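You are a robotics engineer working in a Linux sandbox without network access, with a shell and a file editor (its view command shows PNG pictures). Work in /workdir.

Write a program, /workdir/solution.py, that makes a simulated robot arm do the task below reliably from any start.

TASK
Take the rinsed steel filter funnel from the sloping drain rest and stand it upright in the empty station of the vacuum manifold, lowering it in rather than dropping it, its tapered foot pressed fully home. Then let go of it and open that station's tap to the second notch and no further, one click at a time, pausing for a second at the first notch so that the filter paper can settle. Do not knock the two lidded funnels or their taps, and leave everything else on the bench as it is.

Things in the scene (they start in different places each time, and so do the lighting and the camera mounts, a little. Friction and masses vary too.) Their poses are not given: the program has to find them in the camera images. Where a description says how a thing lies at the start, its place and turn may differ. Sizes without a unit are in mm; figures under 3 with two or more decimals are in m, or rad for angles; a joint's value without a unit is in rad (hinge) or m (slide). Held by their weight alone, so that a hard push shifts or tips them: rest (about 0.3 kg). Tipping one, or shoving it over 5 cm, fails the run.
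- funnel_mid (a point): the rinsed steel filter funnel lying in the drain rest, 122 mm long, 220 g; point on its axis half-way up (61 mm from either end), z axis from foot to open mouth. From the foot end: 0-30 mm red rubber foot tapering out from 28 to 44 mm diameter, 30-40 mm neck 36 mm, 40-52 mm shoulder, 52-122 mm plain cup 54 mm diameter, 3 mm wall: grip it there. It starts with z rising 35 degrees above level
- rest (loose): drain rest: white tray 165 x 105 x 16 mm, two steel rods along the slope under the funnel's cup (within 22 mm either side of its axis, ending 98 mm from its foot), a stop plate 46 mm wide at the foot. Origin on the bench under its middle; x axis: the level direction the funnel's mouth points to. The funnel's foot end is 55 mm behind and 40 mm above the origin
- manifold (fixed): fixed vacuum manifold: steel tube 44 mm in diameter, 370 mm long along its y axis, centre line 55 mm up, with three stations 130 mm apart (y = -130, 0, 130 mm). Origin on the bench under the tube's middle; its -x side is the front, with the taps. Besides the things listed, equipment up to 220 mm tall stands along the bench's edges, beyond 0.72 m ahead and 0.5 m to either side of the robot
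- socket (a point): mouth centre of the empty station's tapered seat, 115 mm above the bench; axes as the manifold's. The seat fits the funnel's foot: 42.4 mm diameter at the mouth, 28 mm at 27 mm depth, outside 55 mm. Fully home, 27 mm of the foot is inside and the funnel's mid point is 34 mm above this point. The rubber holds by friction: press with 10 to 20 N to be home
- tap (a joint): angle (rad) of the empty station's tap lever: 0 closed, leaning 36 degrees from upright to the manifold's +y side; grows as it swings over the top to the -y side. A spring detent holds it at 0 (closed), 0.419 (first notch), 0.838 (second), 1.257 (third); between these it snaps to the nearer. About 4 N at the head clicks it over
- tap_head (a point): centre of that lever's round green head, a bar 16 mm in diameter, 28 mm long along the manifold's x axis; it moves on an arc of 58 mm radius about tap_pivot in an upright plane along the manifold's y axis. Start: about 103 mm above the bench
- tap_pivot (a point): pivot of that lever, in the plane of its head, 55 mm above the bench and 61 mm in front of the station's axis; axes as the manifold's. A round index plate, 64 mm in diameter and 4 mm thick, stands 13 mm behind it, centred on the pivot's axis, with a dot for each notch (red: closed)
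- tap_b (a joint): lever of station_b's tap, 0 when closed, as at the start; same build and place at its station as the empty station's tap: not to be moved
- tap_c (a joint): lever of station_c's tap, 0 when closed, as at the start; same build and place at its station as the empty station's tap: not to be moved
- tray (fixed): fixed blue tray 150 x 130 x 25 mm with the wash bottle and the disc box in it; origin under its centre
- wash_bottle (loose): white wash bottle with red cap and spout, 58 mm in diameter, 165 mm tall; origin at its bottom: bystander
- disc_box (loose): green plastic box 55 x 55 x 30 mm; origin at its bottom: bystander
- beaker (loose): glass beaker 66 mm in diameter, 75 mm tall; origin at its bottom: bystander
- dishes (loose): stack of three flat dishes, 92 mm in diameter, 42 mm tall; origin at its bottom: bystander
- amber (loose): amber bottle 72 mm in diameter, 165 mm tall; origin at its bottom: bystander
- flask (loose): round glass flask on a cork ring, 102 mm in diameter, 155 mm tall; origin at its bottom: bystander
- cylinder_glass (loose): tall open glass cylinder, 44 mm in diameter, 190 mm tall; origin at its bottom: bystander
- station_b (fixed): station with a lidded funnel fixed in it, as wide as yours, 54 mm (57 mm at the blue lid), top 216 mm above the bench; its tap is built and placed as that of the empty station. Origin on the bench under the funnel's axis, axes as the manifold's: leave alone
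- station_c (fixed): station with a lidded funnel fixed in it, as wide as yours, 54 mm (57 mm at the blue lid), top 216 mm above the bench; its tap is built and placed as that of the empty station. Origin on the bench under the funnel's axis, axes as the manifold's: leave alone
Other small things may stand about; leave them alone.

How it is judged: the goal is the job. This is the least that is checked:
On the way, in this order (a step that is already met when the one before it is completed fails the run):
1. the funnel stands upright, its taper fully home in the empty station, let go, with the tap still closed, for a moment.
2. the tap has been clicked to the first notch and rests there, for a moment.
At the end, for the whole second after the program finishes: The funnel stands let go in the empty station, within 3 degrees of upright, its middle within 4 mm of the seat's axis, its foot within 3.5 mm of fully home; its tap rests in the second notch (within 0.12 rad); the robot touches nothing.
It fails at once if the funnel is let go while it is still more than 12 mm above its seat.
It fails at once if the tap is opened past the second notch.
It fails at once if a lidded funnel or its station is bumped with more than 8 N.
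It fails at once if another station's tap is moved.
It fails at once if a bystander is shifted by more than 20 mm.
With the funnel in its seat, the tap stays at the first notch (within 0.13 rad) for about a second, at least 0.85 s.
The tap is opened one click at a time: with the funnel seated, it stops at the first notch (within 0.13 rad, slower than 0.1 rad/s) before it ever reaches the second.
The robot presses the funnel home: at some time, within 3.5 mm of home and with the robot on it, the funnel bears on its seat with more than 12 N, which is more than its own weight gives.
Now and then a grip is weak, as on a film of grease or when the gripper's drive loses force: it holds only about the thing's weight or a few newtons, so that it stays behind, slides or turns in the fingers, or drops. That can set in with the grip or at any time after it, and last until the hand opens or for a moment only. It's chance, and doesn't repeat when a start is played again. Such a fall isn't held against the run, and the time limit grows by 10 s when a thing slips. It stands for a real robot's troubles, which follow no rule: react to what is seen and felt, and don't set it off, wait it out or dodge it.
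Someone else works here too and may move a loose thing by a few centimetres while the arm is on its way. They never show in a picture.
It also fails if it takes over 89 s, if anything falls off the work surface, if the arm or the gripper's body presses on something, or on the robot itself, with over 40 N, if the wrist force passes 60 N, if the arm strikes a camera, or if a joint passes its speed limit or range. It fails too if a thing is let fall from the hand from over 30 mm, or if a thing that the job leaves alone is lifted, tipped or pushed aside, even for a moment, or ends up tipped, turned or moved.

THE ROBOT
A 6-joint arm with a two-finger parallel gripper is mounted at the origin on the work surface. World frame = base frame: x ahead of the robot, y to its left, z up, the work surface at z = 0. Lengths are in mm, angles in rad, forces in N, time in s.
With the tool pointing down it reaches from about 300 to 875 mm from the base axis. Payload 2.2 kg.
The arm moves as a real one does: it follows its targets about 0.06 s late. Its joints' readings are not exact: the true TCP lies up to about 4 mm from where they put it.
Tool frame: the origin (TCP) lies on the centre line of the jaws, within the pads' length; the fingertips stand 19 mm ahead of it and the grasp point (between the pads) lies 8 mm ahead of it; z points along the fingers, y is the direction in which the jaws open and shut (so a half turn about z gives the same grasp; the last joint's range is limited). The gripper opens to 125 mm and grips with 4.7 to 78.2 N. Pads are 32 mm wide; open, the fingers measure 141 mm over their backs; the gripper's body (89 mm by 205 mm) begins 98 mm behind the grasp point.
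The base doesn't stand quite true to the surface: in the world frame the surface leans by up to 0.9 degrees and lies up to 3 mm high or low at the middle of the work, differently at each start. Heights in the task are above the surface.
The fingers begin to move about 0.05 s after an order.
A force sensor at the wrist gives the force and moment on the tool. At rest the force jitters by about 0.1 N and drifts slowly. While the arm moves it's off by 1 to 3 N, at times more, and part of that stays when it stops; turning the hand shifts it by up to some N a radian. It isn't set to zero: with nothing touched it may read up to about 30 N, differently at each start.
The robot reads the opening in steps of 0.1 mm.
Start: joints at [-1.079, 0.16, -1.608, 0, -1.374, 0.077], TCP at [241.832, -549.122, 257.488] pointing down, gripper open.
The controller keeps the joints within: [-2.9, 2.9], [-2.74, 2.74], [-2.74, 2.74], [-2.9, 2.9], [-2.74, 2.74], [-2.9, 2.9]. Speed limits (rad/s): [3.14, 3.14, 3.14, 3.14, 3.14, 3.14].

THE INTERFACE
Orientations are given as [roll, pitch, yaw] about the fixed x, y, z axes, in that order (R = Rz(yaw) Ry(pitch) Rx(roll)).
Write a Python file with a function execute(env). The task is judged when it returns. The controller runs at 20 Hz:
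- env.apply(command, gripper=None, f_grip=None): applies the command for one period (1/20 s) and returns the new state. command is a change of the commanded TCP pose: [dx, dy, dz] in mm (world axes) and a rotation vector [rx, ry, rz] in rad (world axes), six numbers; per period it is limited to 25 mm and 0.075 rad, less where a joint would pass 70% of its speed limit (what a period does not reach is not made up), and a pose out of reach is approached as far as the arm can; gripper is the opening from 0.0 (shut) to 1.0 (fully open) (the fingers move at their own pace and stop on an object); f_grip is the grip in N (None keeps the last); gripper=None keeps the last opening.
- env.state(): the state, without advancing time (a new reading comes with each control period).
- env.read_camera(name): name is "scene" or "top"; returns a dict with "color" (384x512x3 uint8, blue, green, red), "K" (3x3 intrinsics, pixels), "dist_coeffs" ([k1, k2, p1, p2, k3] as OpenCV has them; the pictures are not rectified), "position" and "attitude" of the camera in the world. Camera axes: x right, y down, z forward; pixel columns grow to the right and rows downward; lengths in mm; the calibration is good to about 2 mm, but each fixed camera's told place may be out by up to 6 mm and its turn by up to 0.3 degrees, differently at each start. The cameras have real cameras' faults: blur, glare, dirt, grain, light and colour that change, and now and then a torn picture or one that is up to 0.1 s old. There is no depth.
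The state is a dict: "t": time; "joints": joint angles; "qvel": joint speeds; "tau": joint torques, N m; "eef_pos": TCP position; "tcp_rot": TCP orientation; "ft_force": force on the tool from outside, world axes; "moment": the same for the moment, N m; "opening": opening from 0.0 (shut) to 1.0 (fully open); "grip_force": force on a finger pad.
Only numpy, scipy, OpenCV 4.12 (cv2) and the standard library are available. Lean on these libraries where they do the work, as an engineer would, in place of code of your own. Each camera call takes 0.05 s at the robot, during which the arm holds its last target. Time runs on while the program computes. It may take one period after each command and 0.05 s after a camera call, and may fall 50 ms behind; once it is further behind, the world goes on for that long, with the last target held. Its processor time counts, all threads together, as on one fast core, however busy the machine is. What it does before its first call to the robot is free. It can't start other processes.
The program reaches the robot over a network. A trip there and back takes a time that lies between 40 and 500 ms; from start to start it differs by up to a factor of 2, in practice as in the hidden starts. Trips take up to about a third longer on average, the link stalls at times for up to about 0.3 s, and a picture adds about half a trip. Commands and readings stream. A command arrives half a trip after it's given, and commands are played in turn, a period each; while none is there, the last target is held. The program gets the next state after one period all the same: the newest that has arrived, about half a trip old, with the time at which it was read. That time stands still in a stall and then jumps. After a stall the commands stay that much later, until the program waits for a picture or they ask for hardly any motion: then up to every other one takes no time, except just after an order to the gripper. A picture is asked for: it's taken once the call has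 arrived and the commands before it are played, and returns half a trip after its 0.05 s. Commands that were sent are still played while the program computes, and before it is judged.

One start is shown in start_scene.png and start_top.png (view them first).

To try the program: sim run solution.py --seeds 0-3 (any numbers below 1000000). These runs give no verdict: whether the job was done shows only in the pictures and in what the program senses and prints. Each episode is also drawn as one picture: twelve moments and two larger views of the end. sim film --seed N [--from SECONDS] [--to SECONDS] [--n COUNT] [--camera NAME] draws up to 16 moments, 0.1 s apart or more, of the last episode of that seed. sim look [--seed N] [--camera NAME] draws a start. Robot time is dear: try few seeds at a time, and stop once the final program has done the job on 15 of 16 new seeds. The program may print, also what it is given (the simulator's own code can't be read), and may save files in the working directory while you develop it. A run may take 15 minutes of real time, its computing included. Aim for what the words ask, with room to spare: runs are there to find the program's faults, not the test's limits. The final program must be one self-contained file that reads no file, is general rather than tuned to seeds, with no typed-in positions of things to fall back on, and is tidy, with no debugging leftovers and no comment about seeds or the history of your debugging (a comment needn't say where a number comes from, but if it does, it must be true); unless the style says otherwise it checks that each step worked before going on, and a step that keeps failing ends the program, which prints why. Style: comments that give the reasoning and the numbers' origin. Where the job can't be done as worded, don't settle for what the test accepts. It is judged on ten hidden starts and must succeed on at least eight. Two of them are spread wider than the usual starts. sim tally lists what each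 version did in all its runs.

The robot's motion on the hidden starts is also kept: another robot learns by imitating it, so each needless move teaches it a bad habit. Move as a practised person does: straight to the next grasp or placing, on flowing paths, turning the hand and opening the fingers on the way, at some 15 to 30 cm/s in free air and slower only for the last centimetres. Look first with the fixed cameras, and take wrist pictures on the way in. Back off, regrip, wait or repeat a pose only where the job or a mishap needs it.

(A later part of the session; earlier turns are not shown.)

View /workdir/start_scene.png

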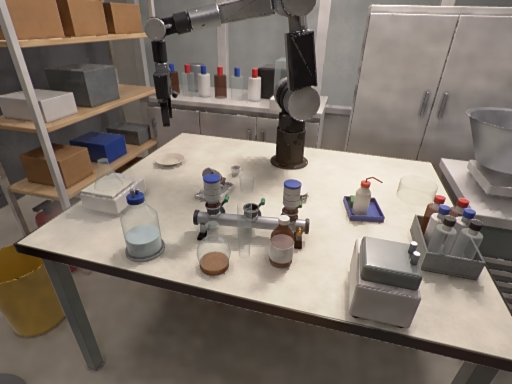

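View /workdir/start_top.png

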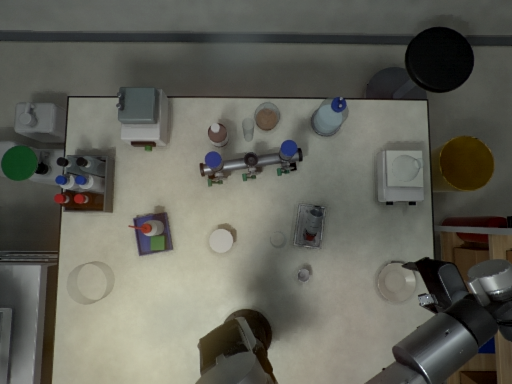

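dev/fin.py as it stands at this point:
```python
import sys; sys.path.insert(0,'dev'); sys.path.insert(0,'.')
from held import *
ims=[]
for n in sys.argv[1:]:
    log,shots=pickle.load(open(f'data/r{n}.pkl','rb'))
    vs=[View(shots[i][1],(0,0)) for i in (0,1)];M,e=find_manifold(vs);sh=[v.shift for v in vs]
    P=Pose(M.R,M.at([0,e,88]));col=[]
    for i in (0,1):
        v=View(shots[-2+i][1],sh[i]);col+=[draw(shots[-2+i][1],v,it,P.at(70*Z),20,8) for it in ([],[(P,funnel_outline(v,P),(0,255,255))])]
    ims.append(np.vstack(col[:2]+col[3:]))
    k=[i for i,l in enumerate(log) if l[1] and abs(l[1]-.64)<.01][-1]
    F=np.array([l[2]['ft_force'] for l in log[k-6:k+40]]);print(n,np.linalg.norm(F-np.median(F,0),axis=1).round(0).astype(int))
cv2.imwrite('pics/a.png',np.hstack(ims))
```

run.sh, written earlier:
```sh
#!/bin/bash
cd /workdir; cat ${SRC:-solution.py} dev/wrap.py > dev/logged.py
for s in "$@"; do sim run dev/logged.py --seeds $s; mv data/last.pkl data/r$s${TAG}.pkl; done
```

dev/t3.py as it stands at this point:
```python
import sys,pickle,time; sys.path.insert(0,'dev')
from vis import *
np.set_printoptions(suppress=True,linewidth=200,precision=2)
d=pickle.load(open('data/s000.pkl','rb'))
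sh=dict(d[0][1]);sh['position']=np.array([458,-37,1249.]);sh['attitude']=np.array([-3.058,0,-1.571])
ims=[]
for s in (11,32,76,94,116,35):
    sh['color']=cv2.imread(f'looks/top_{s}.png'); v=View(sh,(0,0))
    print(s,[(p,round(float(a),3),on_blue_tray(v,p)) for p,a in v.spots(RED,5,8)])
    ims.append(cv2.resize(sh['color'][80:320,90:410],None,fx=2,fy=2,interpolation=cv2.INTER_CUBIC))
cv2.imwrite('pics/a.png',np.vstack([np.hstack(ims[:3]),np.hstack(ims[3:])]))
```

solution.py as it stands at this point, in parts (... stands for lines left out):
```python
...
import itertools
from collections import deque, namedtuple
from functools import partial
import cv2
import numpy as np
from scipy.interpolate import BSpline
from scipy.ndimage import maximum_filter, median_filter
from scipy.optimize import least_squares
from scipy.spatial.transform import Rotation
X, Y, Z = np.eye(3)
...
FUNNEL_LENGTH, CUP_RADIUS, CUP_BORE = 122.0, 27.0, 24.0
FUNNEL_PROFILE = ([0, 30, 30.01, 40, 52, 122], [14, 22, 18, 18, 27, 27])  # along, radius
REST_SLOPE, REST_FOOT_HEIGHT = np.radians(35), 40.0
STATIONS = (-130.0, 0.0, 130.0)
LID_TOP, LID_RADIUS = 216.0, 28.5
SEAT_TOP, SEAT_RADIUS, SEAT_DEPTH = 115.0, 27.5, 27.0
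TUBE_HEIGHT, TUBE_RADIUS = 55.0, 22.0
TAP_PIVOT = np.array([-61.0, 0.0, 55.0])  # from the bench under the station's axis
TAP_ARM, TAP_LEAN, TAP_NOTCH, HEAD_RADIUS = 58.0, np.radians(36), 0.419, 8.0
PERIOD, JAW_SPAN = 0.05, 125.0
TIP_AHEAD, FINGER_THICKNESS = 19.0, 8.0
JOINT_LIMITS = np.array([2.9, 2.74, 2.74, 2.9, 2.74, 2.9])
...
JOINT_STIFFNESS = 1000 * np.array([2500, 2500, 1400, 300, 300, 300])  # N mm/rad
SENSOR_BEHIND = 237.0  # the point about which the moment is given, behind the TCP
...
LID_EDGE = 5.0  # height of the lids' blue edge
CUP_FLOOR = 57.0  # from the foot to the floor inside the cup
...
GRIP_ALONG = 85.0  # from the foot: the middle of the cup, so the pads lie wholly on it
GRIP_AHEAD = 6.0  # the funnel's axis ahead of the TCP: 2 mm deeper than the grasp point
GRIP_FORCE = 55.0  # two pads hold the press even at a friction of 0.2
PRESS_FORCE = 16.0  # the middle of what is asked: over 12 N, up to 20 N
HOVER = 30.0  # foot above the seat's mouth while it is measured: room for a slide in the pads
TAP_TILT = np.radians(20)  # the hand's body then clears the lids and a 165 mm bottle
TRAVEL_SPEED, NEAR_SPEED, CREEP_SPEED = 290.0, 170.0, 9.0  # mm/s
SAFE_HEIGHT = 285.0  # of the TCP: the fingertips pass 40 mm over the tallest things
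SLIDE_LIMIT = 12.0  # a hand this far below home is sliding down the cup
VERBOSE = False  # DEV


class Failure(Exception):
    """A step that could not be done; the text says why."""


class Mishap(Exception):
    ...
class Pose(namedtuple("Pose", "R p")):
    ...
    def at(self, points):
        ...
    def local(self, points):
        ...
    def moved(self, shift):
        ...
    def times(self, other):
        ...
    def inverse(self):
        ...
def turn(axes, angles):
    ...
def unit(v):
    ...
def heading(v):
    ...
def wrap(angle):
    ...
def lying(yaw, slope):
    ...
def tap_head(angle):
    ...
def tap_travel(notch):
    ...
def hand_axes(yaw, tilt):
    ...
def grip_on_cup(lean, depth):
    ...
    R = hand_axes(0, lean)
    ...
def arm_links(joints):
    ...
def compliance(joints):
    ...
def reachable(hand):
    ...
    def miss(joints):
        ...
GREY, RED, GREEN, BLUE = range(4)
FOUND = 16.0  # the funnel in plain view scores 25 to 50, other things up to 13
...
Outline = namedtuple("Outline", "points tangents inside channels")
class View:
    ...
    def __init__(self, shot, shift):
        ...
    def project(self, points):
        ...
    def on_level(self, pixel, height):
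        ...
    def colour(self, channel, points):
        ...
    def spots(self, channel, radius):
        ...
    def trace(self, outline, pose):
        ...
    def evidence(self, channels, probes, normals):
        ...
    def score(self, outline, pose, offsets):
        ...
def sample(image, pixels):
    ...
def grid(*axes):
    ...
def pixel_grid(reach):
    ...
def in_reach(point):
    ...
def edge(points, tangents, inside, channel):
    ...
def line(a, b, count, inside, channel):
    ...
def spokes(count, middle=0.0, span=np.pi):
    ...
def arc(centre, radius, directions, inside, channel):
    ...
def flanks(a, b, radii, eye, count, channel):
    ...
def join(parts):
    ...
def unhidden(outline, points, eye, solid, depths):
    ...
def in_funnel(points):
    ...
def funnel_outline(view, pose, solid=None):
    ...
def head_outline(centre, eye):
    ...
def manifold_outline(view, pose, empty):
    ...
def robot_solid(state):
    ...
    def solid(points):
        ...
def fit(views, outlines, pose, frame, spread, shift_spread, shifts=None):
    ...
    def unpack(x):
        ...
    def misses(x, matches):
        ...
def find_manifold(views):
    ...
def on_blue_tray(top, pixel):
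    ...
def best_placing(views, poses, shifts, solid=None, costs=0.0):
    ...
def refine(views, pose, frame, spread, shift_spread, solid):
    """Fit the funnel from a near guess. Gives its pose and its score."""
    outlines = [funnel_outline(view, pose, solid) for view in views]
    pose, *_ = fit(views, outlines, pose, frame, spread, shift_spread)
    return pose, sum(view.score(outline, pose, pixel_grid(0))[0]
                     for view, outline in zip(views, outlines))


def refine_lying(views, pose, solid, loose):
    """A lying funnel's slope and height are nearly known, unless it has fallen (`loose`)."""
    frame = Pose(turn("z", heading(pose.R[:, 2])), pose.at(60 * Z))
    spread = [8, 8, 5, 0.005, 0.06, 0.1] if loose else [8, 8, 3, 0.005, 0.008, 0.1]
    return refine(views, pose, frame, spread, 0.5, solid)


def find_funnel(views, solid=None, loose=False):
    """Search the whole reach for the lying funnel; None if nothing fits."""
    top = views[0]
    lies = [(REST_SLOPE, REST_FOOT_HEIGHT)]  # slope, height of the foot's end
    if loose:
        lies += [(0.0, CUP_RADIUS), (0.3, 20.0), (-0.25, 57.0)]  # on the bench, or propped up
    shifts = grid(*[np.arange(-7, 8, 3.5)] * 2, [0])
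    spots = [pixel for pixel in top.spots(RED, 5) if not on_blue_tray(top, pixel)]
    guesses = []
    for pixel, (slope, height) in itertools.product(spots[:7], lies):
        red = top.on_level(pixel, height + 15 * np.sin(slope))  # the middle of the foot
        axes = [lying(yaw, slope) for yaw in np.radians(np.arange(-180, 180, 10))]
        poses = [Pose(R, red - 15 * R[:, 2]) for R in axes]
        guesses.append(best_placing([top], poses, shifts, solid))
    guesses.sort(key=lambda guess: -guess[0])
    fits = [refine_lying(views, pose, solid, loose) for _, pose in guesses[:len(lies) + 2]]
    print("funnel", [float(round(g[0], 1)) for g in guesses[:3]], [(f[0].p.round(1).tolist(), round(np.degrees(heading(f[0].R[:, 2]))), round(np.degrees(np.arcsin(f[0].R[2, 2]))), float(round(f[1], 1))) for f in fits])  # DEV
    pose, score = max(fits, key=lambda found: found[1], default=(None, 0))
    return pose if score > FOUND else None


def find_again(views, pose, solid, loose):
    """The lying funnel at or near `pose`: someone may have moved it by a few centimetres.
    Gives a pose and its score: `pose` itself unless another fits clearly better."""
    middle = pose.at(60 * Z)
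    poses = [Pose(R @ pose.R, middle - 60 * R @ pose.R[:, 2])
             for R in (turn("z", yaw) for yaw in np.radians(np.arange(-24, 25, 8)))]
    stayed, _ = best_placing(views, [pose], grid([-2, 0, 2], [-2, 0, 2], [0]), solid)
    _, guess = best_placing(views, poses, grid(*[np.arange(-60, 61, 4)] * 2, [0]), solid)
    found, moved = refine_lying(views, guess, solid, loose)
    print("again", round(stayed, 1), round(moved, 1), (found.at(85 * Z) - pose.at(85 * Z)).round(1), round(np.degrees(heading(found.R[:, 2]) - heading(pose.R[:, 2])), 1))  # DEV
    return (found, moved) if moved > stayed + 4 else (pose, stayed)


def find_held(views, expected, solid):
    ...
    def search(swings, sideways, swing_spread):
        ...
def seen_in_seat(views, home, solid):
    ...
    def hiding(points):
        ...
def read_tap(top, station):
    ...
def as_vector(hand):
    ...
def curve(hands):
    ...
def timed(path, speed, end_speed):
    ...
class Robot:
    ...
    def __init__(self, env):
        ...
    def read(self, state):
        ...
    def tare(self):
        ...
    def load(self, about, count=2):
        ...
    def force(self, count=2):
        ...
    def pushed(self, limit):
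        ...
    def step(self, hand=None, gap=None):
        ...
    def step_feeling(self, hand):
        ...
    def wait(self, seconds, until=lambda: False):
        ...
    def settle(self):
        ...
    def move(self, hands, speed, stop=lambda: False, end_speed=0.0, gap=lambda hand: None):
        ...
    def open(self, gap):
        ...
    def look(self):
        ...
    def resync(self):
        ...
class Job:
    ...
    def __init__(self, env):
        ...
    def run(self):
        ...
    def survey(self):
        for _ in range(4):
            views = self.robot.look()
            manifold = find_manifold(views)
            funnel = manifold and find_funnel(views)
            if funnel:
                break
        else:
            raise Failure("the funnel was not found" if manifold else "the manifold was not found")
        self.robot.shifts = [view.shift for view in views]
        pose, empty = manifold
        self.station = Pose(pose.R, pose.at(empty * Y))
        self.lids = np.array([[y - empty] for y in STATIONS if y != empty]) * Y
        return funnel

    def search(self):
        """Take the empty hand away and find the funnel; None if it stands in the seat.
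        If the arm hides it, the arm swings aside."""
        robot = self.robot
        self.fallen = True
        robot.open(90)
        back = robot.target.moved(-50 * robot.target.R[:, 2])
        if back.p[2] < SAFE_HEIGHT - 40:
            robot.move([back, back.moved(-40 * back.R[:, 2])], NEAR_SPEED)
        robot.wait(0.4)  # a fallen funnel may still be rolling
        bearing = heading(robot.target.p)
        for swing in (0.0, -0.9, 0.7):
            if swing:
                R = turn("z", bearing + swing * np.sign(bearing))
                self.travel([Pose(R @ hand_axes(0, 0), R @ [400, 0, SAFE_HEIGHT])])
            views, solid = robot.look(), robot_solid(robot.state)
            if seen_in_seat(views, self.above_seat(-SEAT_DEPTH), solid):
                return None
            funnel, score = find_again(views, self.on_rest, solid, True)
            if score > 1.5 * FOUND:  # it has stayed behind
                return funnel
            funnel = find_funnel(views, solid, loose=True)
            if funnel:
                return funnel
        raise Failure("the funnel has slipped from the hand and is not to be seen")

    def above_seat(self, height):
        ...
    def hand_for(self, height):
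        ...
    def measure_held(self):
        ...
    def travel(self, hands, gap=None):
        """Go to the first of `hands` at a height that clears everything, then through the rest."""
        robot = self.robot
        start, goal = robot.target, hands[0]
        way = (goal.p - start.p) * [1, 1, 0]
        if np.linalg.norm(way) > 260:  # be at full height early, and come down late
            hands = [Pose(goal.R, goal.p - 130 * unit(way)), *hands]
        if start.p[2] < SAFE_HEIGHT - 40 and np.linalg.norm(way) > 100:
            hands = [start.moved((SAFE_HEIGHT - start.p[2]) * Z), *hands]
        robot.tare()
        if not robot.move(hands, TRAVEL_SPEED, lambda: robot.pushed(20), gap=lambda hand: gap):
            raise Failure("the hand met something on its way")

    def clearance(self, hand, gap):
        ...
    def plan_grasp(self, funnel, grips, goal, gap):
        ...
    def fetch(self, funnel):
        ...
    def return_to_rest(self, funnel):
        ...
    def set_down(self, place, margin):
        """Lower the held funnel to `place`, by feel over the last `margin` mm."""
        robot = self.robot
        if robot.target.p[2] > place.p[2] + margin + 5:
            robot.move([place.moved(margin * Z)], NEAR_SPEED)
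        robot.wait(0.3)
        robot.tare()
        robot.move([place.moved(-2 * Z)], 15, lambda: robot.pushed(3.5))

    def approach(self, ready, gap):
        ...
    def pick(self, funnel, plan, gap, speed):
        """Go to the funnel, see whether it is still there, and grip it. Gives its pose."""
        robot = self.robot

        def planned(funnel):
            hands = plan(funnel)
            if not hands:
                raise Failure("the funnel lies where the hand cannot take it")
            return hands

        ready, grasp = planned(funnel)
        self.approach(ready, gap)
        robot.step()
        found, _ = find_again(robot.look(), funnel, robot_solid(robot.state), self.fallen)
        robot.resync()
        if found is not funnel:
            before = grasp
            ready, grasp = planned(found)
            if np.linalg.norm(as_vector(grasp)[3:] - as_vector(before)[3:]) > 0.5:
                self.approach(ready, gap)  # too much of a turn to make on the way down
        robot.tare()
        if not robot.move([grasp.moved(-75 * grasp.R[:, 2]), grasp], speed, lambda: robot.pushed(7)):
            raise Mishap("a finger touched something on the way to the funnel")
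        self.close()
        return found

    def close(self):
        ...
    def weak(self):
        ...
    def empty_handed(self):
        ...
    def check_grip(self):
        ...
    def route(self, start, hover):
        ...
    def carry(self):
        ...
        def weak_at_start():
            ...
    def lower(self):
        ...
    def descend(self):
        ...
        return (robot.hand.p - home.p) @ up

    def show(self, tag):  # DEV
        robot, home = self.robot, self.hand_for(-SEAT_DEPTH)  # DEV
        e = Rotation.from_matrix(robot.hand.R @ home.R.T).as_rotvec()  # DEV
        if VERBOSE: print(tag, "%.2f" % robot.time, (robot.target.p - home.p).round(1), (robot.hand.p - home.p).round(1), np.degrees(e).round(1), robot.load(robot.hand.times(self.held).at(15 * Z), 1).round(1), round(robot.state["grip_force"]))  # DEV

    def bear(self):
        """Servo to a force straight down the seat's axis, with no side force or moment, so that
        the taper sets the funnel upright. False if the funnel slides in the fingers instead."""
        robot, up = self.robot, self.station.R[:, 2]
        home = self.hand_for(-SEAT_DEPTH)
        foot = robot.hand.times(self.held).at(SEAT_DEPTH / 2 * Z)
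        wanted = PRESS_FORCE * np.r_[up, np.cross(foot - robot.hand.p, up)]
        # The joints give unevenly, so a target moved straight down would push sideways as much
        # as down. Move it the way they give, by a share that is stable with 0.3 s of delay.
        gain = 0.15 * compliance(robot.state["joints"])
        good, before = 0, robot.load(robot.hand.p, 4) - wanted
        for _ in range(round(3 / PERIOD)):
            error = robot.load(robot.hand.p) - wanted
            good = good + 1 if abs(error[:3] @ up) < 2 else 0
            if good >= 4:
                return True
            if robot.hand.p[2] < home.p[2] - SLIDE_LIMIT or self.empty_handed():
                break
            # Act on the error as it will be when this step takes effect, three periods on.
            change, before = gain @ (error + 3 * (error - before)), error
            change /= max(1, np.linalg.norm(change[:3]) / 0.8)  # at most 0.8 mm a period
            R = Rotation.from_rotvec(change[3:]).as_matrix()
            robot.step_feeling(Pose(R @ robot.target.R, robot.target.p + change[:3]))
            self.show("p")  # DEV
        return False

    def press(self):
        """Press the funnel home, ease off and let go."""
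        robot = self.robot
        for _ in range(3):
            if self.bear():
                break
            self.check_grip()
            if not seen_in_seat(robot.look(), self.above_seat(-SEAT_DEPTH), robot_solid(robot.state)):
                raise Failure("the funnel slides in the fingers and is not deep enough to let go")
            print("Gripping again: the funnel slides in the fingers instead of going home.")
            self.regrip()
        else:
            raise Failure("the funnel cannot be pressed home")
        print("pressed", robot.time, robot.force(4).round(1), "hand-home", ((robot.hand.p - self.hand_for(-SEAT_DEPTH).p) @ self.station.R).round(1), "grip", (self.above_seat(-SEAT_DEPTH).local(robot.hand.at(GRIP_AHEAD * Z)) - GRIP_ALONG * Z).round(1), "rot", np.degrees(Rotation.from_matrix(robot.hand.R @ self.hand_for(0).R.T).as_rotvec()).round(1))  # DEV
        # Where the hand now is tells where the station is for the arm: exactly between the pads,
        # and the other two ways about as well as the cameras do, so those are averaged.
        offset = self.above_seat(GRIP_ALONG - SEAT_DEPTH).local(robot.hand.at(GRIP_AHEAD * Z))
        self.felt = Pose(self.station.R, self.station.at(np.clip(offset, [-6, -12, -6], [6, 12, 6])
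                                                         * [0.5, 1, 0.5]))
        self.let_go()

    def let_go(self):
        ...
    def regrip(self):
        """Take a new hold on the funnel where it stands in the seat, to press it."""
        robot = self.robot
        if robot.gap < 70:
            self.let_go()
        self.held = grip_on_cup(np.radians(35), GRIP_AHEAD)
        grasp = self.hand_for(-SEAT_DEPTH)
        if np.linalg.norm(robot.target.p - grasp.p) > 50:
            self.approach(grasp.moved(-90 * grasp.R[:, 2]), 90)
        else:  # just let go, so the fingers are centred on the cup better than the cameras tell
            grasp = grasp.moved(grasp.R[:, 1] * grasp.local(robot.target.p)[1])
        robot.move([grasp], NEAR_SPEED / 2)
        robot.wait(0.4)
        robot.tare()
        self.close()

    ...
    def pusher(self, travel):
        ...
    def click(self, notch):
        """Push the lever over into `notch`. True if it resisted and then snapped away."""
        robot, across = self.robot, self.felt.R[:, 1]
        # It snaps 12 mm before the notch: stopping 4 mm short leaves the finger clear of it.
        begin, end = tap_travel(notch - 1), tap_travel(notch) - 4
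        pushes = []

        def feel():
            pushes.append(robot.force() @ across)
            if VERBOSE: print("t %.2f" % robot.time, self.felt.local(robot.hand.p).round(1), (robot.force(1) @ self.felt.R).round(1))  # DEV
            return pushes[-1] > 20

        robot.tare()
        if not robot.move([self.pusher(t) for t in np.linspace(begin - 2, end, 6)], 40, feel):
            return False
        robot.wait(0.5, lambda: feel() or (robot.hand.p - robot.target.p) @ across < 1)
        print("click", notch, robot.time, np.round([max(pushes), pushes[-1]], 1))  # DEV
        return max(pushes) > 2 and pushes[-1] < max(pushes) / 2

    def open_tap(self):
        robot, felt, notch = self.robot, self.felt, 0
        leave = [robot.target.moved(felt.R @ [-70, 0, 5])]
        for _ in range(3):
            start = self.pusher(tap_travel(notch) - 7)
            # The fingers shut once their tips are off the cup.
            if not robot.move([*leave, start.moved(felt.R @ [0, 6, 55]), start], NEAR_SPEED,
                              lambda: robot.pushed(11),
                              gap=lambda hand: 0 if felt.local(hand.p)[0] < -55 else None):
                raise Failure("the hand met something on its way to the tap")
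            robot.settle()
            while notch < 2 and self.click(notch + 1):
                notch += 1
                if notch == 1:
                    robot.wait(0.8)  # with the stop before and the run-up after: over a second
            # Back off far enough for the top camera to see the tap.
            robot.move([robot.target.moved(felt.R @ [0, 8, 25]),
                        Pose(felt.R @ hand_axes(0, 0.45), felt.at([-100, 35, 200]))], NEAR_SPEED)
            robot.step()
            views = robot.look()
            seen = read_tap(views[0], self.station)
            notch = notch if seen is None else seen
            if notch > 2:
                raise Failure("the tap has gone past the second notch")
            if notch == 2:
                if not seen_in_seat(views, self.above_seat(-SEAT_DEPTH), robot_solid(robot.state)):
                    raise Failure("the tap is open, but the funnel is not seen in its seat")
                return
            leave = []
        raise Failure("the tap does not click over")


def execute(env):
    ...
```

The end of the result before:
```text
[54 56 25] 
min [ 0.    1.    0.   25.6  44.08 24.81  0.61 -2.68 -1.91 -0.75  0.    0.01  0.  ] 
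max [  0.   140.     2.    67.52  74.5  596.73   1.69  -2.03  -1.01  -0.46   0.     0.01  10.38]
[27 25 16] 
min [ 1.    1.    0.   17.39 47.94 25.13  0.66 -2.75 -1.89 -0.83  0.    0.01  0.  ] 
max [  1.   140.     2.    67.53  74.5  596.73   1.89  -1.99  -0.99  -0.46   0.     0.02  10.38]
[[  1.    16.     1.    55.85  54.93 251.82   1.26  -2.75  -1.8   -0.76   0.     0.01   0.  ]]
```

```bash
cd /workdir; python3 - <<'E'
s=open('solution.py').read()
def rep(a,b):
    global s
    assert a in s,a
    s=s.replace(a,b)
rep('''def refine_lying(views, pose, solid, loose):
    """A lying funnel's slope and height are nearly known, unless it has fallen (`loose`)."""
''','''def refine_lying(views, pose, solid):
    """On the rest the funnel's slope and height are known; where it has fallen, only roughly."""
    loose = abs(np.arcsin(pose.R[2, 2]) - REST_SLOPE) > 0.05
''')
rep("refine_lying(views, pose, solid, loose) for","refine_lying(views, pose, solid) for")
rep("def find_again(views, pose, solid, loose):","def find_again(views, pose, solid):")
rep("refine_lying(views, guess, solid, loose)","refine_lying(views, guess, solid)")
rep("self.on_rest, solid, True)","self.on_rest, solid)")
rep("robot_solid(robot.state), self.fallen)","robot_solid(robot.state))")
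rep('''                        Pose(felt.R @ hand_axes(0, 0.45), felt.at([-100, 35, 200]))], NEAR_SPEED)''','''                        Pose(start.R, felt.at([-110, 35, 200]))], NEAR_SPEED)''')
rep('''        robot.wait(0.5, lambda: feel() or (robot.hand.p - robot.target.p) @ across < 1)
''','''
        def snapped():
            feel()
            arrived = (robot.hand.p - robot.target.p) @ across < 2
            return arrived and max(pushes) > 1.8 and pushes[-1] < max(pushes) / 2

        return robot.wait(0.6, snapped)
''')
rep('''        print("click", notch, robot.time, np.round([max(pushes), pushes[-1]], 1))  # DEV
        return max(pushes) > 2 and pushes[-1] < max(pushes) / 2
''','')
rep("                notch += 1\n","                notch += 1\n                print('click', notch, robot.time)  # DEV\n")
rep("robot.wait(0.8)","robot.wait(0.75)")
open('solution.py','w').write(s)
rep("VERBOSE = False","VERBOSE = True")
rep("            robot.tare()\n            height = self.descend()","            self.held = self.held.times(Pose(turn('y', 0.105), 10*Z-turn('y',0.105)@(10*Z)))\n            robot.tare()\n            height = self.descend()")
rep("        self.let_go()\n\n    def let_go","        robot.look()\n        self.let_go()\n\n    def let_go")
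open('dev/tilt.py','w').write(s)
E
SRC=dev/tilt.py TAG=t dev/run.sh 13 | grep -v '^    t ' | cut -c1-170; python3 dev/fin.py 13t 12c 10b 9a | grep -v manifold
```

View /workdir/pics/a.png

```text
seed 13: ran (17.73 s, 0.49 s of it while the program computed)
  peaks (forces smoothed over 0.04 s; joint_speed as a share of its limit): {'wrist_N': 14.37, 'joint_speed': 0.52}
  printed:
    manifold [ 5.399e+02  9.380e+01 -2.000e-01] 0.0 [0.61 0.66] [0.  0.1 0.2 0.2]
    funnel [20.0, 5.4, 4.7] [([567.9, -246.9, 39.3], 30, 35, 37.0), ([762.3, 200.1, 39.6], -95, 35, -5.2), ([405.8, 1.3, 40.5], -40, 35, 0.9)]
    plan 15 [180.  20.  30.] 73
    again 44.1 45.7 [-2.9 -0.3  1.1] 1.3
    grip 5.3167 53.9 55 [0.9 2.1 2.9]
      held 43.5 [-3.1  3.9 -0.5] [0.2 0. ]
      held 43.5 [-3.1  3.9 -0.5] [0.5 0. ]
    d 9.83 [-0.  -0.  10.5] [-0.4  0.1 11.8] [-0.2  0.1  0.1] [ -0.8  -2.9   3.3 -39.5 129.  -12.1] 55
    d 9.88 [-0.  -0.1 10.1] [ 0.  -0.2 11. ] [-0.3  0.1  0.2] [ -3.7  -3.9   8.2  43.4 385.8  17. ] 55
    p 9.93 [-0.4 -0.6  9.6] [ 0.3 -0.2 10.7] [-0.3  0.   0.1] [ -5.8  -4.4  10.7 103.8 470.7  52.2] 55
    p 9.98 [-0.8 -1.2  9.2] [ 0.4 -0.3 10.6] [-0.3  0.   0.1] [ -6.4  -4.3  10.7  52.7 424.3  42. ] 55
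    p 10.03 [-1.2 -1.6  8.6] [ 0.5 -0.4 10.6] [-0.3  0.   0.1] [ -6.7  -3.8  11.4  70.5 435.2  39.7] 55
    p 10.08 [-1.6 -2.   8.1] [ 0.5 -0.4 10.6] [-0.3  0.   0.1] [ -6.7  -4.   11.6 124.4 411.9  74.1] 55
    p 10.13 [-2.  -2.4  7.5] [ 0.5 -0.4 10.5] [-0.3  0.   0.1] [ -6.5  -3.7  12.1  67.8 459.6  34. ] 55
    p 10.18 [-2.4 -2.8  7. ] [ 0.4 -0.4 10.5] [-0.3 -0.   0.1] [ -6.4  -3.7  12.4  71.1 415.2  42.1] 55
    p 10.23 [-2.8 -3.3  6.4] [ 0.4 -0.4 10.5] [-0.3 -0.   0.1] [ -5.8  -3.3  13.1  58.5 528.8  29.8] 55
    p 10.28 [-3.3 -3.7  5.9] [ 0.4 -0.4 10.4] [-0.3 -0.   0.1] [ -5.6  -3.1  13.5  97.6 519.8  50.5] 55
    p 10.33 [-3.7 -4.1  5.4] [ 0.4 -0.5 10.4] [-0.3  0.   0.1] [ -5.5  -2.8  13.6 118.1 408.5  56.4] 55
    p 10.38 [-4.1 -4.5  4.8] [ 0.4 -0.5 10.4] [-0.3  0.   0.1] [ -4.9  -2.5  14.2 128.3 505.2  63.1] 55
    p 10.43 [-4.5 -4.9  4.3] [ 0.3 -0.5 10.3] [-0.3  0.   0.1] [ -4.6  -2.1  14.5 103.2 465.7  41.3] 55
    p 10.48 [-4.8 -5.1  3.9] [ 0.3 -0.6 10.3] [-0.3  0.   0. ] [ -3.9  -1.9  15.  113.2 565.5  48.5] 55
    p 10.53 [-5.  -5.4  3.6] [ 0.3 -0.6 10.3] [-0.3  0.   0. ] [ -3.8  -1.7  15.6 110.1 503.4  51.4] 55
    p 10.58 [-5.2 -5.6  3.4] [ 0.3 -0.6 10.3] [-0.3  0.   0. ] [ -3.4  -1.6  15.8 128.8 525.7  63. ] 55
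    pressed 10.5833 [-3.9 -1.9 15.2] hand-home [ 0.3 -0.6 10.3] grip [-4.5 -4.5 10.7] rot [-0.3  0.   0. ]
    click 1 13.7417
    click 2 15.2417
    tap [ 0.016 -0.006  0.142 -0.003]
      seated 43.5 [-0. -0.  6.]
    Done: the funnel is seated and its tap is at the second notch.
seed 13 drawn, picture: /workdir/pics/film_40_13.png
1 run
13t [14 14 14 14 14 12 11 11  2  1  1  1  1  2  1  1  2  0  1  1  0  0  2  2  1  0  1  1  1  0  1  1  3  1  1  1  1  1  2  1  1  0  2  0  1  0]
12c [16 16 16 16 16 15 14 13 12  3  2  2  2  1  1  2  2  2  2  2  1  1  1  1  3  2  2  2  2  1  1  2  2  2  2  1  2  1  1  2  2  1  2  1  1  1]
10b [16 16 16 16 16 13 10  9  7  1  2  1  1  1  2  2  3  2  2  2  2  2  2  1  1  1  1  1  1  2  1  2  1  0  1  1  1  2  2  2  0  1  2  2  1  0]
9a [14 14 14 14 14 12  9  8  2  1  1  1  0  1  1  2  2  1  1  1  1  1  2  2  1  1  2  0  1  1  3  2  1  1  2  1  2  2  1  1  1  0  1  1  1  1]
```

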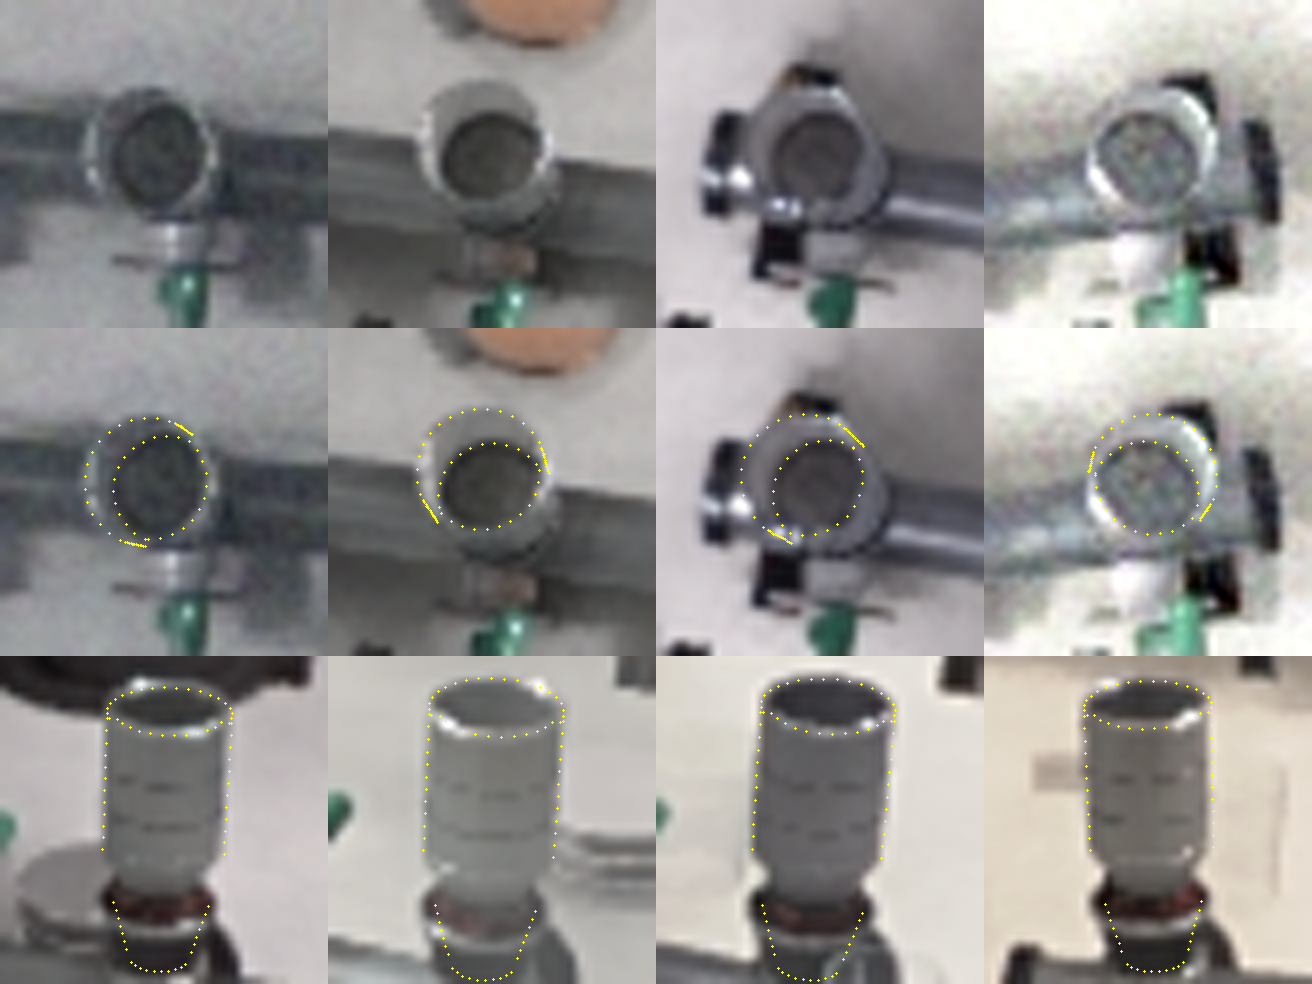

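```bash
cd /workdir; python3 - <<'E'
s=open('solution.py').read()
def rep(a,b):
    global s
    assert a in s,a
    s=s.replace(a,b)
def between(a,b,new):
    global s
    i=s.index(a);j=s.index(b,i);s=s[:i]+new+s[j:]
between("    def bear(self)","    def press(self)",'''    def bear(self):
        """Servo to a force straight down the seat's axis. False if the funnel slides in the
        fingers instead."""
        robot, up = self.robot, self.station.R[:, 2]
        home = self.hand_for(-SEAT_DEPTH)
        foot = robot.hand.times(self.held).at(SEAT_DEPTH / 2 * Z)
        across = robot.hand.R[:, 1]
        # The joints give unevenly, so a target moved straight down would push sideways as much
        # as down. Move it the way they give, a small share at a time because of the delay.
        gain = 0.15 * compliance(robot.state["joints"])
        good, before, rocking = 0, robot.load(robot.hand.p, 4), None
        for _ in range(round(4 / PERIOD)):
            if robot.hand.p[2] < home.p[2] - SLIDE_LIMIT or self.empty_handed():
                break
            load = robot.load(robot.hand.p)
            push = load[:3] @ up
            # A funnel that has swung a little in the pads wedges short of home. The seat's push
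            # then misses the axis by 30 mm or more: rock the funnel that way until it doesn't.
            lever = robot.load(foot, 3)[3:] @ across / max(push, 8)
            if rocking is None and abs(lever) > 25:
                rocking = np.sign(lever)
            elif rocking and rocking * lever < 14:
                rocking = 0
            good = good + 1 if abs(push - PRESS_FORCE) < 2 and not rocking else 0
            if good >= 4:
                return True
            # Act on the load as it will be when this step takes effect, three periods on.
            wanted = PRESS_FORCE * np.r_[up, np.cross(foot - robot.hand.p, up)]
            change, before = gain @ (load + 3 * (load - before) - wanted), load
            change /= max(1, np.linalg.norm(change[:3]) / 0.8)  # at most 0.8 mm a period
            if rocking:
                change += 0.004 * rocking * np.r_[np.cross(across, robot.hand.p - foot), across]
            R = Rotation.from_rotvec(change[3:]).as_matrix()
            robot.step_feeling(Pose(R @ robot.target.R, robot.target.p + change[:3]))
            self.show("p %s %.0f" % (rocking, lever))  # DEV
        return False

''')
open('solution.py','w').write(s)
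open('dev/mktilt.py','w').write('''import sys
s=open('solution.py').read();a=sys.argv[1]
s=s.replace("VERBOSE = False","VERBOSE = True")
b="            robot.tare()\\n            height = self.descend()"
assert b in s
s=s.replace(b,"            if _ == 0: self.held = self.held.times("+a+")\\n"+b)
open('dev/tilt.py','w').write(s)
''')
E
python3 dev/mktilt.py "Pose(turn('y', 0.105), 10*Z-turn('y',0.105)@(10*Z))"; SRC=dev/tilt.py TAG=t dev/run.sh 13 | grep -v '^    t ' | cut -c1-150
python3 dev/mktilt.py "Pose(np.eye(3), -11*X)"; SRC=dev/tilt.py TAG=r dev/run.sh 15 | grep -v '^    t ' | cut -c1-150
```

```text
seed 13: ran (18.17 s, 0.48 s of it while the program computed)
  peaks (forces smoothed over 0.04 s; joint_speed as a share of its limit): {'wrist_N': 13.91, 'joint_speed': 0.52}
  printed:
    manifold [ 5.399e+02  9.380e+01 -2.000e-01] 0.0 [0.61 0.66] [0.  0.1 0.2 0.2]
    funnel [20.0, 5.4, 4.7] [([567.9, -246.9, 39.3], 30, 35, 37.0), ([762.3, 200.1, 39.6], -95, 35, -5.2), ([405.8, 1.3, 40.5], -40, 35, 0.9)]
    plan 15 [180.  20.  30.] 73
    again 43.9 45.9 [-2.7 -0.3  1.3] 1.0
    grip 5.3083 53.9 55 [0.9 2.4 2.7]
      held 42.7 [-3.2  4.1 -0.5] [0.2 0. ]
      held 42.7 [-3.3  4.1 -0.7] [0.5 0. ]
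    d 9.78 [-0.  -0.  10.5] [-0.4  0.1 11.7] [-0.2  0.1  0.1] [-1.8 -3.1  4.1 10.4 95.3 31.3] 55
    d 9.83 [-0.1 -0.2 10.1] [ 0.  -0.1 11. ] [-0.3  0.1  0.1] [ -4.6  -3.6   8.8  -5.8 465.6 -13.1] 55
    p -1.0 -36 9.88 [-0.2 -0.7  9.7] [ 0.3 -0.2 10.7] [-0.3  0.   0.1] [ -6.4  -4.   10.6  34.  424.9  10.9] 55
    p -1.0 -33 9.93 [-0.3 -1.2  9.2] [ 0.4 -0.2 10.6] [-0.3  0.   0.1] [ -6.8  -4.   11.5  50.3 456.4  39. ] 55
    p -1.0 -40 9.98 [-0.4 -1.7  8.7] [ 0.5 -0.2 10.4] [-0.4  0.1  0.2] [ -6.6  -4.3  13.8   7.5 392.   16.3] 55
    p -1.0 -32 10.03 [-0.5 -2.2  8.3] [ 0.8 -0.3 10.2] [-0.3  0.3  0.2] [ -6.2  -4.   13.9  18.1 458.7   9.9] 55
    p -1.0 -30 10.08 [-0.5 -2.8  7.9] [ 1.  -0.4 10.1] [-0.3  0.6  0.2] [ -5.5  -3.9  13.3  91.  443.2  61.7] 55
    p -1.0 -30 10.13 [-0.7 -3.3  7.4] [ 1.3 -0.5  9.9] [-0.2  0.8  0.2] [ -4.7  -3.1  12.8  83.2 441.1  54.3] 55
    p -1.0 -33 10.18 [-0.8 -3.7  6.8] [ 1.5 -0.5  9.8] [-0.2  1.1  0.1] [ -4.1  -2.2  12.2  10.  376.7   6.5] 55
    p -1.0 -32 10.23 [-0.9 -4.   6.2] [ 1.7 -0.6  9.7] [-0.2  1.3  0.1] [ -3.2  -1.6  12.6 -39.1 494.2 -49.7] 55
    p -1.0 -34 10.28 [-1.  -4.3  5.7] [ 2.  -0.7  9.5] [-0.2  1.5  0.1] [ -3.2  -1.8  13.2  77.2 416.   32.3] 55
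    p -1.0 -32 10.33 [-0.9 -4.5  5.4] [ 2.2 -0.7  9.4] [-0.1  1.8  0.1] [ -2.8  -1.9  12.9 135.6 248.8  91.3] 55
    p -1.0 -29 10.38 [-0.9 -4.8  5. ] [ 2.5 -0.7  9.2] [-0.1  2.   0.1] [ -2.   -1.7  13.3 122.8 371.6  80.2] 55
    p -1.0 -26 10.43 [-0.9 -5.1  4.6] [ 2.7 -0.8  9.1] [-0.1  2.3  0.1] [ -1.6  -1.3  12.9  88.7 290.8  42.2] 55
    p -1.0 -23 10.48 [-0.8 -5.3  4.3] [ 3.  -0.8  8.9] [-0.   2.5  0.1] [ -0.9  -1.   13.1  77.9 402.1  35.1] 55
    p -1.0 -27 10.53 [-0.8 -5.5  4. ] [ 3.2 -0.9  8.8] [-0.   2.7  0.1] [ -0.9  -0.7  13.3  54.5 330.4  41.2] 55
    p -1.0 -25 10.58 [-0.6 -5.6  3.8] [ 3.5 -0.9  8.6] [0. 3. 0.] [ -0.4  -0.7  13.1  94.6 336.2  44.6] 55
    p -1.0 -27 10.63 [-0.5 -5.8  3.5] [ 3.8 -1.   8.5] [0.1 3.2 0. ] [ 4.000e-01 -8.000e-01  1.290e+01  1.753e+02  4.205e+02  1.022e+02] 55
    p -1.0 -28 10.68 [-0.4 -5.9  3.3] [ 4.  -1.   8.3] [0.1 3.4 0. ] [ 2.000e-01 -3.000e-01  1.290e+01  7.340e+01  3.369e+02  3.400e+01] 55
    p -1.0 -28 10.73 [-0.3 -6.   3. ] [ 4.3 -1.   8.2] [0.1 3.7 0. ] [  0.6  -0.   12.6  24.  299.2  -3.7] 55
    p -1.0 -27 10.78 [-0.1 -6.1  2.8] [ 4.5 -1.1  8.1] [0.1 3.9 0. ] [ 1.000e+00 -2.000e-01  1.230e+01  1.122e+02  2.690e+02  6.760e+01] 55
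    p -1.0 -24 10.83 [-0.  -6.2  2.5] [ 4.8 -1.1  7.9] [0.2 4.1 0. ] [  1.    0.   12.2  69.  219.5  30.5] 55
    p -1.0 -21 10.88 [ 0.1 -6.3  2.2] [ 5.1 -1.2  7.8] [0.2 4.4 0. ] [1.100e+00 2.000e-01 1.260e+01 3.020e+01 2.218e+02 5.800e+00] 55
    p -1.0 -19 10.93 [ 0.3 -6.4  2. ] [ 5.4 -1.2  7.6] [ 0.2  4.6 -0. ] [1.300e+00 2.000e-01 1.300e+01 7.230e+01 2.838e+02 2.510e+01] 55
    p -1.0 -19 10.98 [ 0.5 -6.4  1.9] [ 5.6 -1.2  7.5] [ 0.3  4.8 -0. ] [1.400e+00 2.000e-01 1.300e+01 6.650e+01 2.596e+02 1.880e+01] 55
    p -1.0 -19 11.03 [ 0.7 -6.4  1.8] [ 5.9 -1.3  7.4] [ 0.3  5.1 -0. ] [  1.    0.3  13.3  46.3 150.7   6.3] 55
    p -1.0 -17 11.08 [ 0.9 -6.5  1.7] [ 6.2 -1.3  7.3] [ 0.3  5.3 -0. ] [  0.6   0.9  13.7 -55.  134.5 -57.2] 55
    p 0 -13 11.13 [ 0.9 -6.4  1.6] [ 6.4 -1.3  7.2] [ 0.4  5.5 -0. ] [6.000e-01 1.000e-01 1.340e+01 1.468e+02 1.007e+02 6.090e+01] 55
    p 0 -9 11.18 [ 0.8 -6.4  1.4] [ 6.7 -1.3  7.1] [ 0.4  5.8 -0.1] [1.000e-01 3.000e-01 1.310e+01 1.619e+02 4.520e+01 9.290e+01] 55
    p 0 -7 11.23 [ 0.6 -6.5  1.1] [ 6.9 -1.4  7. ] [ 0.4  5.9 -0.1] [ -0.6   0.6  14.6 104.5 122.3  42.1] 55
    p 0 -7 11.28 [ 0.4 -6.5  0.9] [ 6.9 -1.4  7. ] [ 0.4  5.9 -0.1] [-0.4  0.5 15.  72.  78.   2.8] 55
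    p 0 -7 11.33 [ 0.5 -6.5  1. ] [ 6.9 -1.4  7. ] [ 0.4  5.9 -0.1] [-0.6  0.5 14.9 52.2 22.1 -7. ] 55
    p 0 -6 11.38 [ 0.4 -6.5  0.9] [ 6.9 -1.4  7. ] [ 0.4  5.9 -0.1] [-0.3  0.2 14.7 73.9 42.5  1.4] 55
    p 0 -4 11.43 [ 0.3 -6.5  0.8] [ 6.9 -1.4  7. ] [ 0.4  5.9 -0.1] [-3.000e-01 -1.000e-01  1.510e+01  1.501e+02  5.020e+01  4.910e+01] 55
    pressed 11.4333 [-0.4  0.3 14.9] hand-home [ 7.  -0.7  7. ] grip [ 1.7 -4.8  7.1] rot [ 0.4  5.9 -0.1]
    click 1 14.1833
    click 2 15.6833
    tap [ 0.013  0.003  0.152 -0.003]
      seated 43.9 [ 2. -0.  6.]
    Done: the funnel is seated and its tap is at the second notch.
seed 13 drawn, picture: /workdir/pics/film_41_13.png
1 run
seed 15: ran (18.99 s, 0.57 s of it while the program computed)
  peaks (forces smoothed over 0.04 s; joint_speed as a share of its limit): {'wrist_N': 16.24, 'joint_speed': 0.28}
  printed:
    manifold [688.1 -93.1  -3.9] 0.0 [0.62 0.7 ] [-0.2  0.1 -0.2  1.5]
    funnel [19.3, 4.4, 3.9] [([352.8, -338.2, 38.3], -15, 35, 23.9), ([790.4, -160.0, 38.6], 121, 35, 1.2), ([743.8, 439.8, 41.7], -104, 35, -10.4)]
    plan 15 [180.  20. -15.] 109
    again 5.3 8.8 [ 4.8 13.2 -0.4] -1.1
    grip 4.625 53.9 55 [-0.3 -1.   0.3]
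      held 32.6 [-0.3  1.7 -0.7] [0.4 0. ]
      held 32.3 [-0.2  1.7 -0.6] [0.6 0. ]
    rim 31.876168018840637 [19.36782689  2.1582996  -0.        ] [-1.22121428e+00 -2.18387310e-02  4.73431064e+00  1.02180608e+01
     -9.16933090e+01  1.76800068e+01]
      held 32.8 [ 6.  -1.3  2.2] [0.1 0. ]
      held 32.6 [ 6.1 -1.2  2.2] [0.2 0. ]
    d 11.10 [-0.  -0.1 10.5] [-0.1 -0.2 13.7] [-0.  0.  0.] [ -0.1   0.1  -0.2  -2.3 -38.1   4.8] 55
    d 11.15 [-0.  -0.1 10.1] [-0.  -0.1 11.6] [-0. -0.  0.] [  1.    0.4   0.2 -72.9  38.  -47.4] 55
    d 11.20 [-0.  -0.1  9.6] [ 0.3 -0.1 10.3] [-0. -0.  0.] [  1.7   0.4   0.3 -97.9 113.6 -55.5] 55
    d 11.25 [ 0.  -0.1  9.2] [ 0.4 -0.1 10. ] [-0.  -0.1  0. ] [  1.2   0.1   0.5 -15.6  54.9 -15.4] 55
    d 11.30 [ 0.1 -0.1  8.7] [ 0.4 -0.1  9.9] [-0.  -0.1  0. ] [  0.9  -0.3   0.9 106.9 122.8  57.3] 55
    d 11.35 [ 0.1 -0.1  8.3] [ 0.5 -0.1  9.7] [-0.  -0.1  0. ] [  1.3  -0.3   0.4 115.4 108.   57.6] 55
    d 11.40 [ 0.1 -0.1  7.8] [ 0.5 -0.1  9.3] [-0.  -0.1  0. ] [  1.2  -0.3   0.6 115.   70.5  42.7] 55
    d 11.45 [ 0.1 -0.1  7.4] [ 0.6 -0.1  8.9] [-0.  -0.1  0. ] [ 1.300e+00 -1.000e-01  8.000e-01  1.105e+02  7.530e+01  6.330e+01] 55
    d 11.50 [ 0.2 -0.1  6.9] [ 0.7 -0.   8.5] [-0.  -0.1  0. ] [  1.8   0.2   0.9  89.3 127.9  26.2] 55
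    d 11.55 [ 0.2 -0.1  6.5] [0.8 0.  8.1] [ 0.  -0.1  0. ] [  1.6   1.    1.7 -43.3 147.1 -26.3] 55
    d 11.60 [ 0.3 -0.1  6. ] [0.9 0.1 7.8] [ 0.  -0.1  0. ] [  1.5   0.9   2.5  47.3 165.3  23.9] 55
    d 11.65 [ 0.4 -0.   5.6] [1.1 0.1 7.6] [ 0.  -0.2  0. ] [-0.1  1.4  4.2 42.1 42.3  3.7] 55
    d 11.70 [ 0.4 -0.   5.1] [1.3 0.1 7.5] [-0.  -0.2  0. ] [ -1.4   1.5   6.8 112.8 119.9  40. ] 55
    d 11.75 [0.4 0.  4.7] [1.5 0.  7.4] [-0.  -0.2  0. ] [ -2.9   2.    9.1  79.3 103.3   9.7] 55
    p None -12 11.80 [-0.2  0.1  4.1] [1.7 0.  7.3] [-0.  -0.2  0. ] [ -4.5   2.4  11.4  64.7 121.5  -0.6] 55
    p None -12 11.85 [-0.7  0.1  3.6] [ 1.8 -0.   7.3] [-0.  -0.2  0. ] [ -6.4   2.5  13.5 122.4 -14.9  24.8] 55
    p None -6 11.90 [-1.3  0.2  3. ] [ 2.  -0.   7.2] [-0.  -0.2  0. ] [ -7.5   2.5  15.5 161.1 -44.1  47.4] 55
    p None -2 11.95 [-1.9  0.2  2.5] [ 2.  -0.   7.2] [-0.  -0.2  0. ] [ -7.3   2.2  15.6 124.8 -11.9   2.4] 55
    p None 1 12.00 [-2.5  0.2  1.9] [ 1.9 -0.   7.2] [-0.  -0.2  0. ] [ -7.3   2.   16.   96.2 -35.6 -15. ] 55
    p None 2 12.05 [-3.1  0.2  1.4] [ 1.9 -0.   7.2] [-0.  -0.2  0. ] [ -7.2   1.5  16.3 169.4 -13.2  36.8] 55
    pressed 12.05 [-7.3  2.  15.9] hand-home [1.9 0.4 7.2] grip [-0.4 -2.3  5.8] rot [-0.  -0.2  0. ]
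    click 1 14.9
    click 2 16.4
    tap [0.001 0.019 0.202 0.006]
      seated 39.2 [ 2. -0.  3.]
    Done: the funnel is seated and its tap is at the second notch.
seed 15 drawn, picture: /workdir/pics/film_42_15.png
1 run
```

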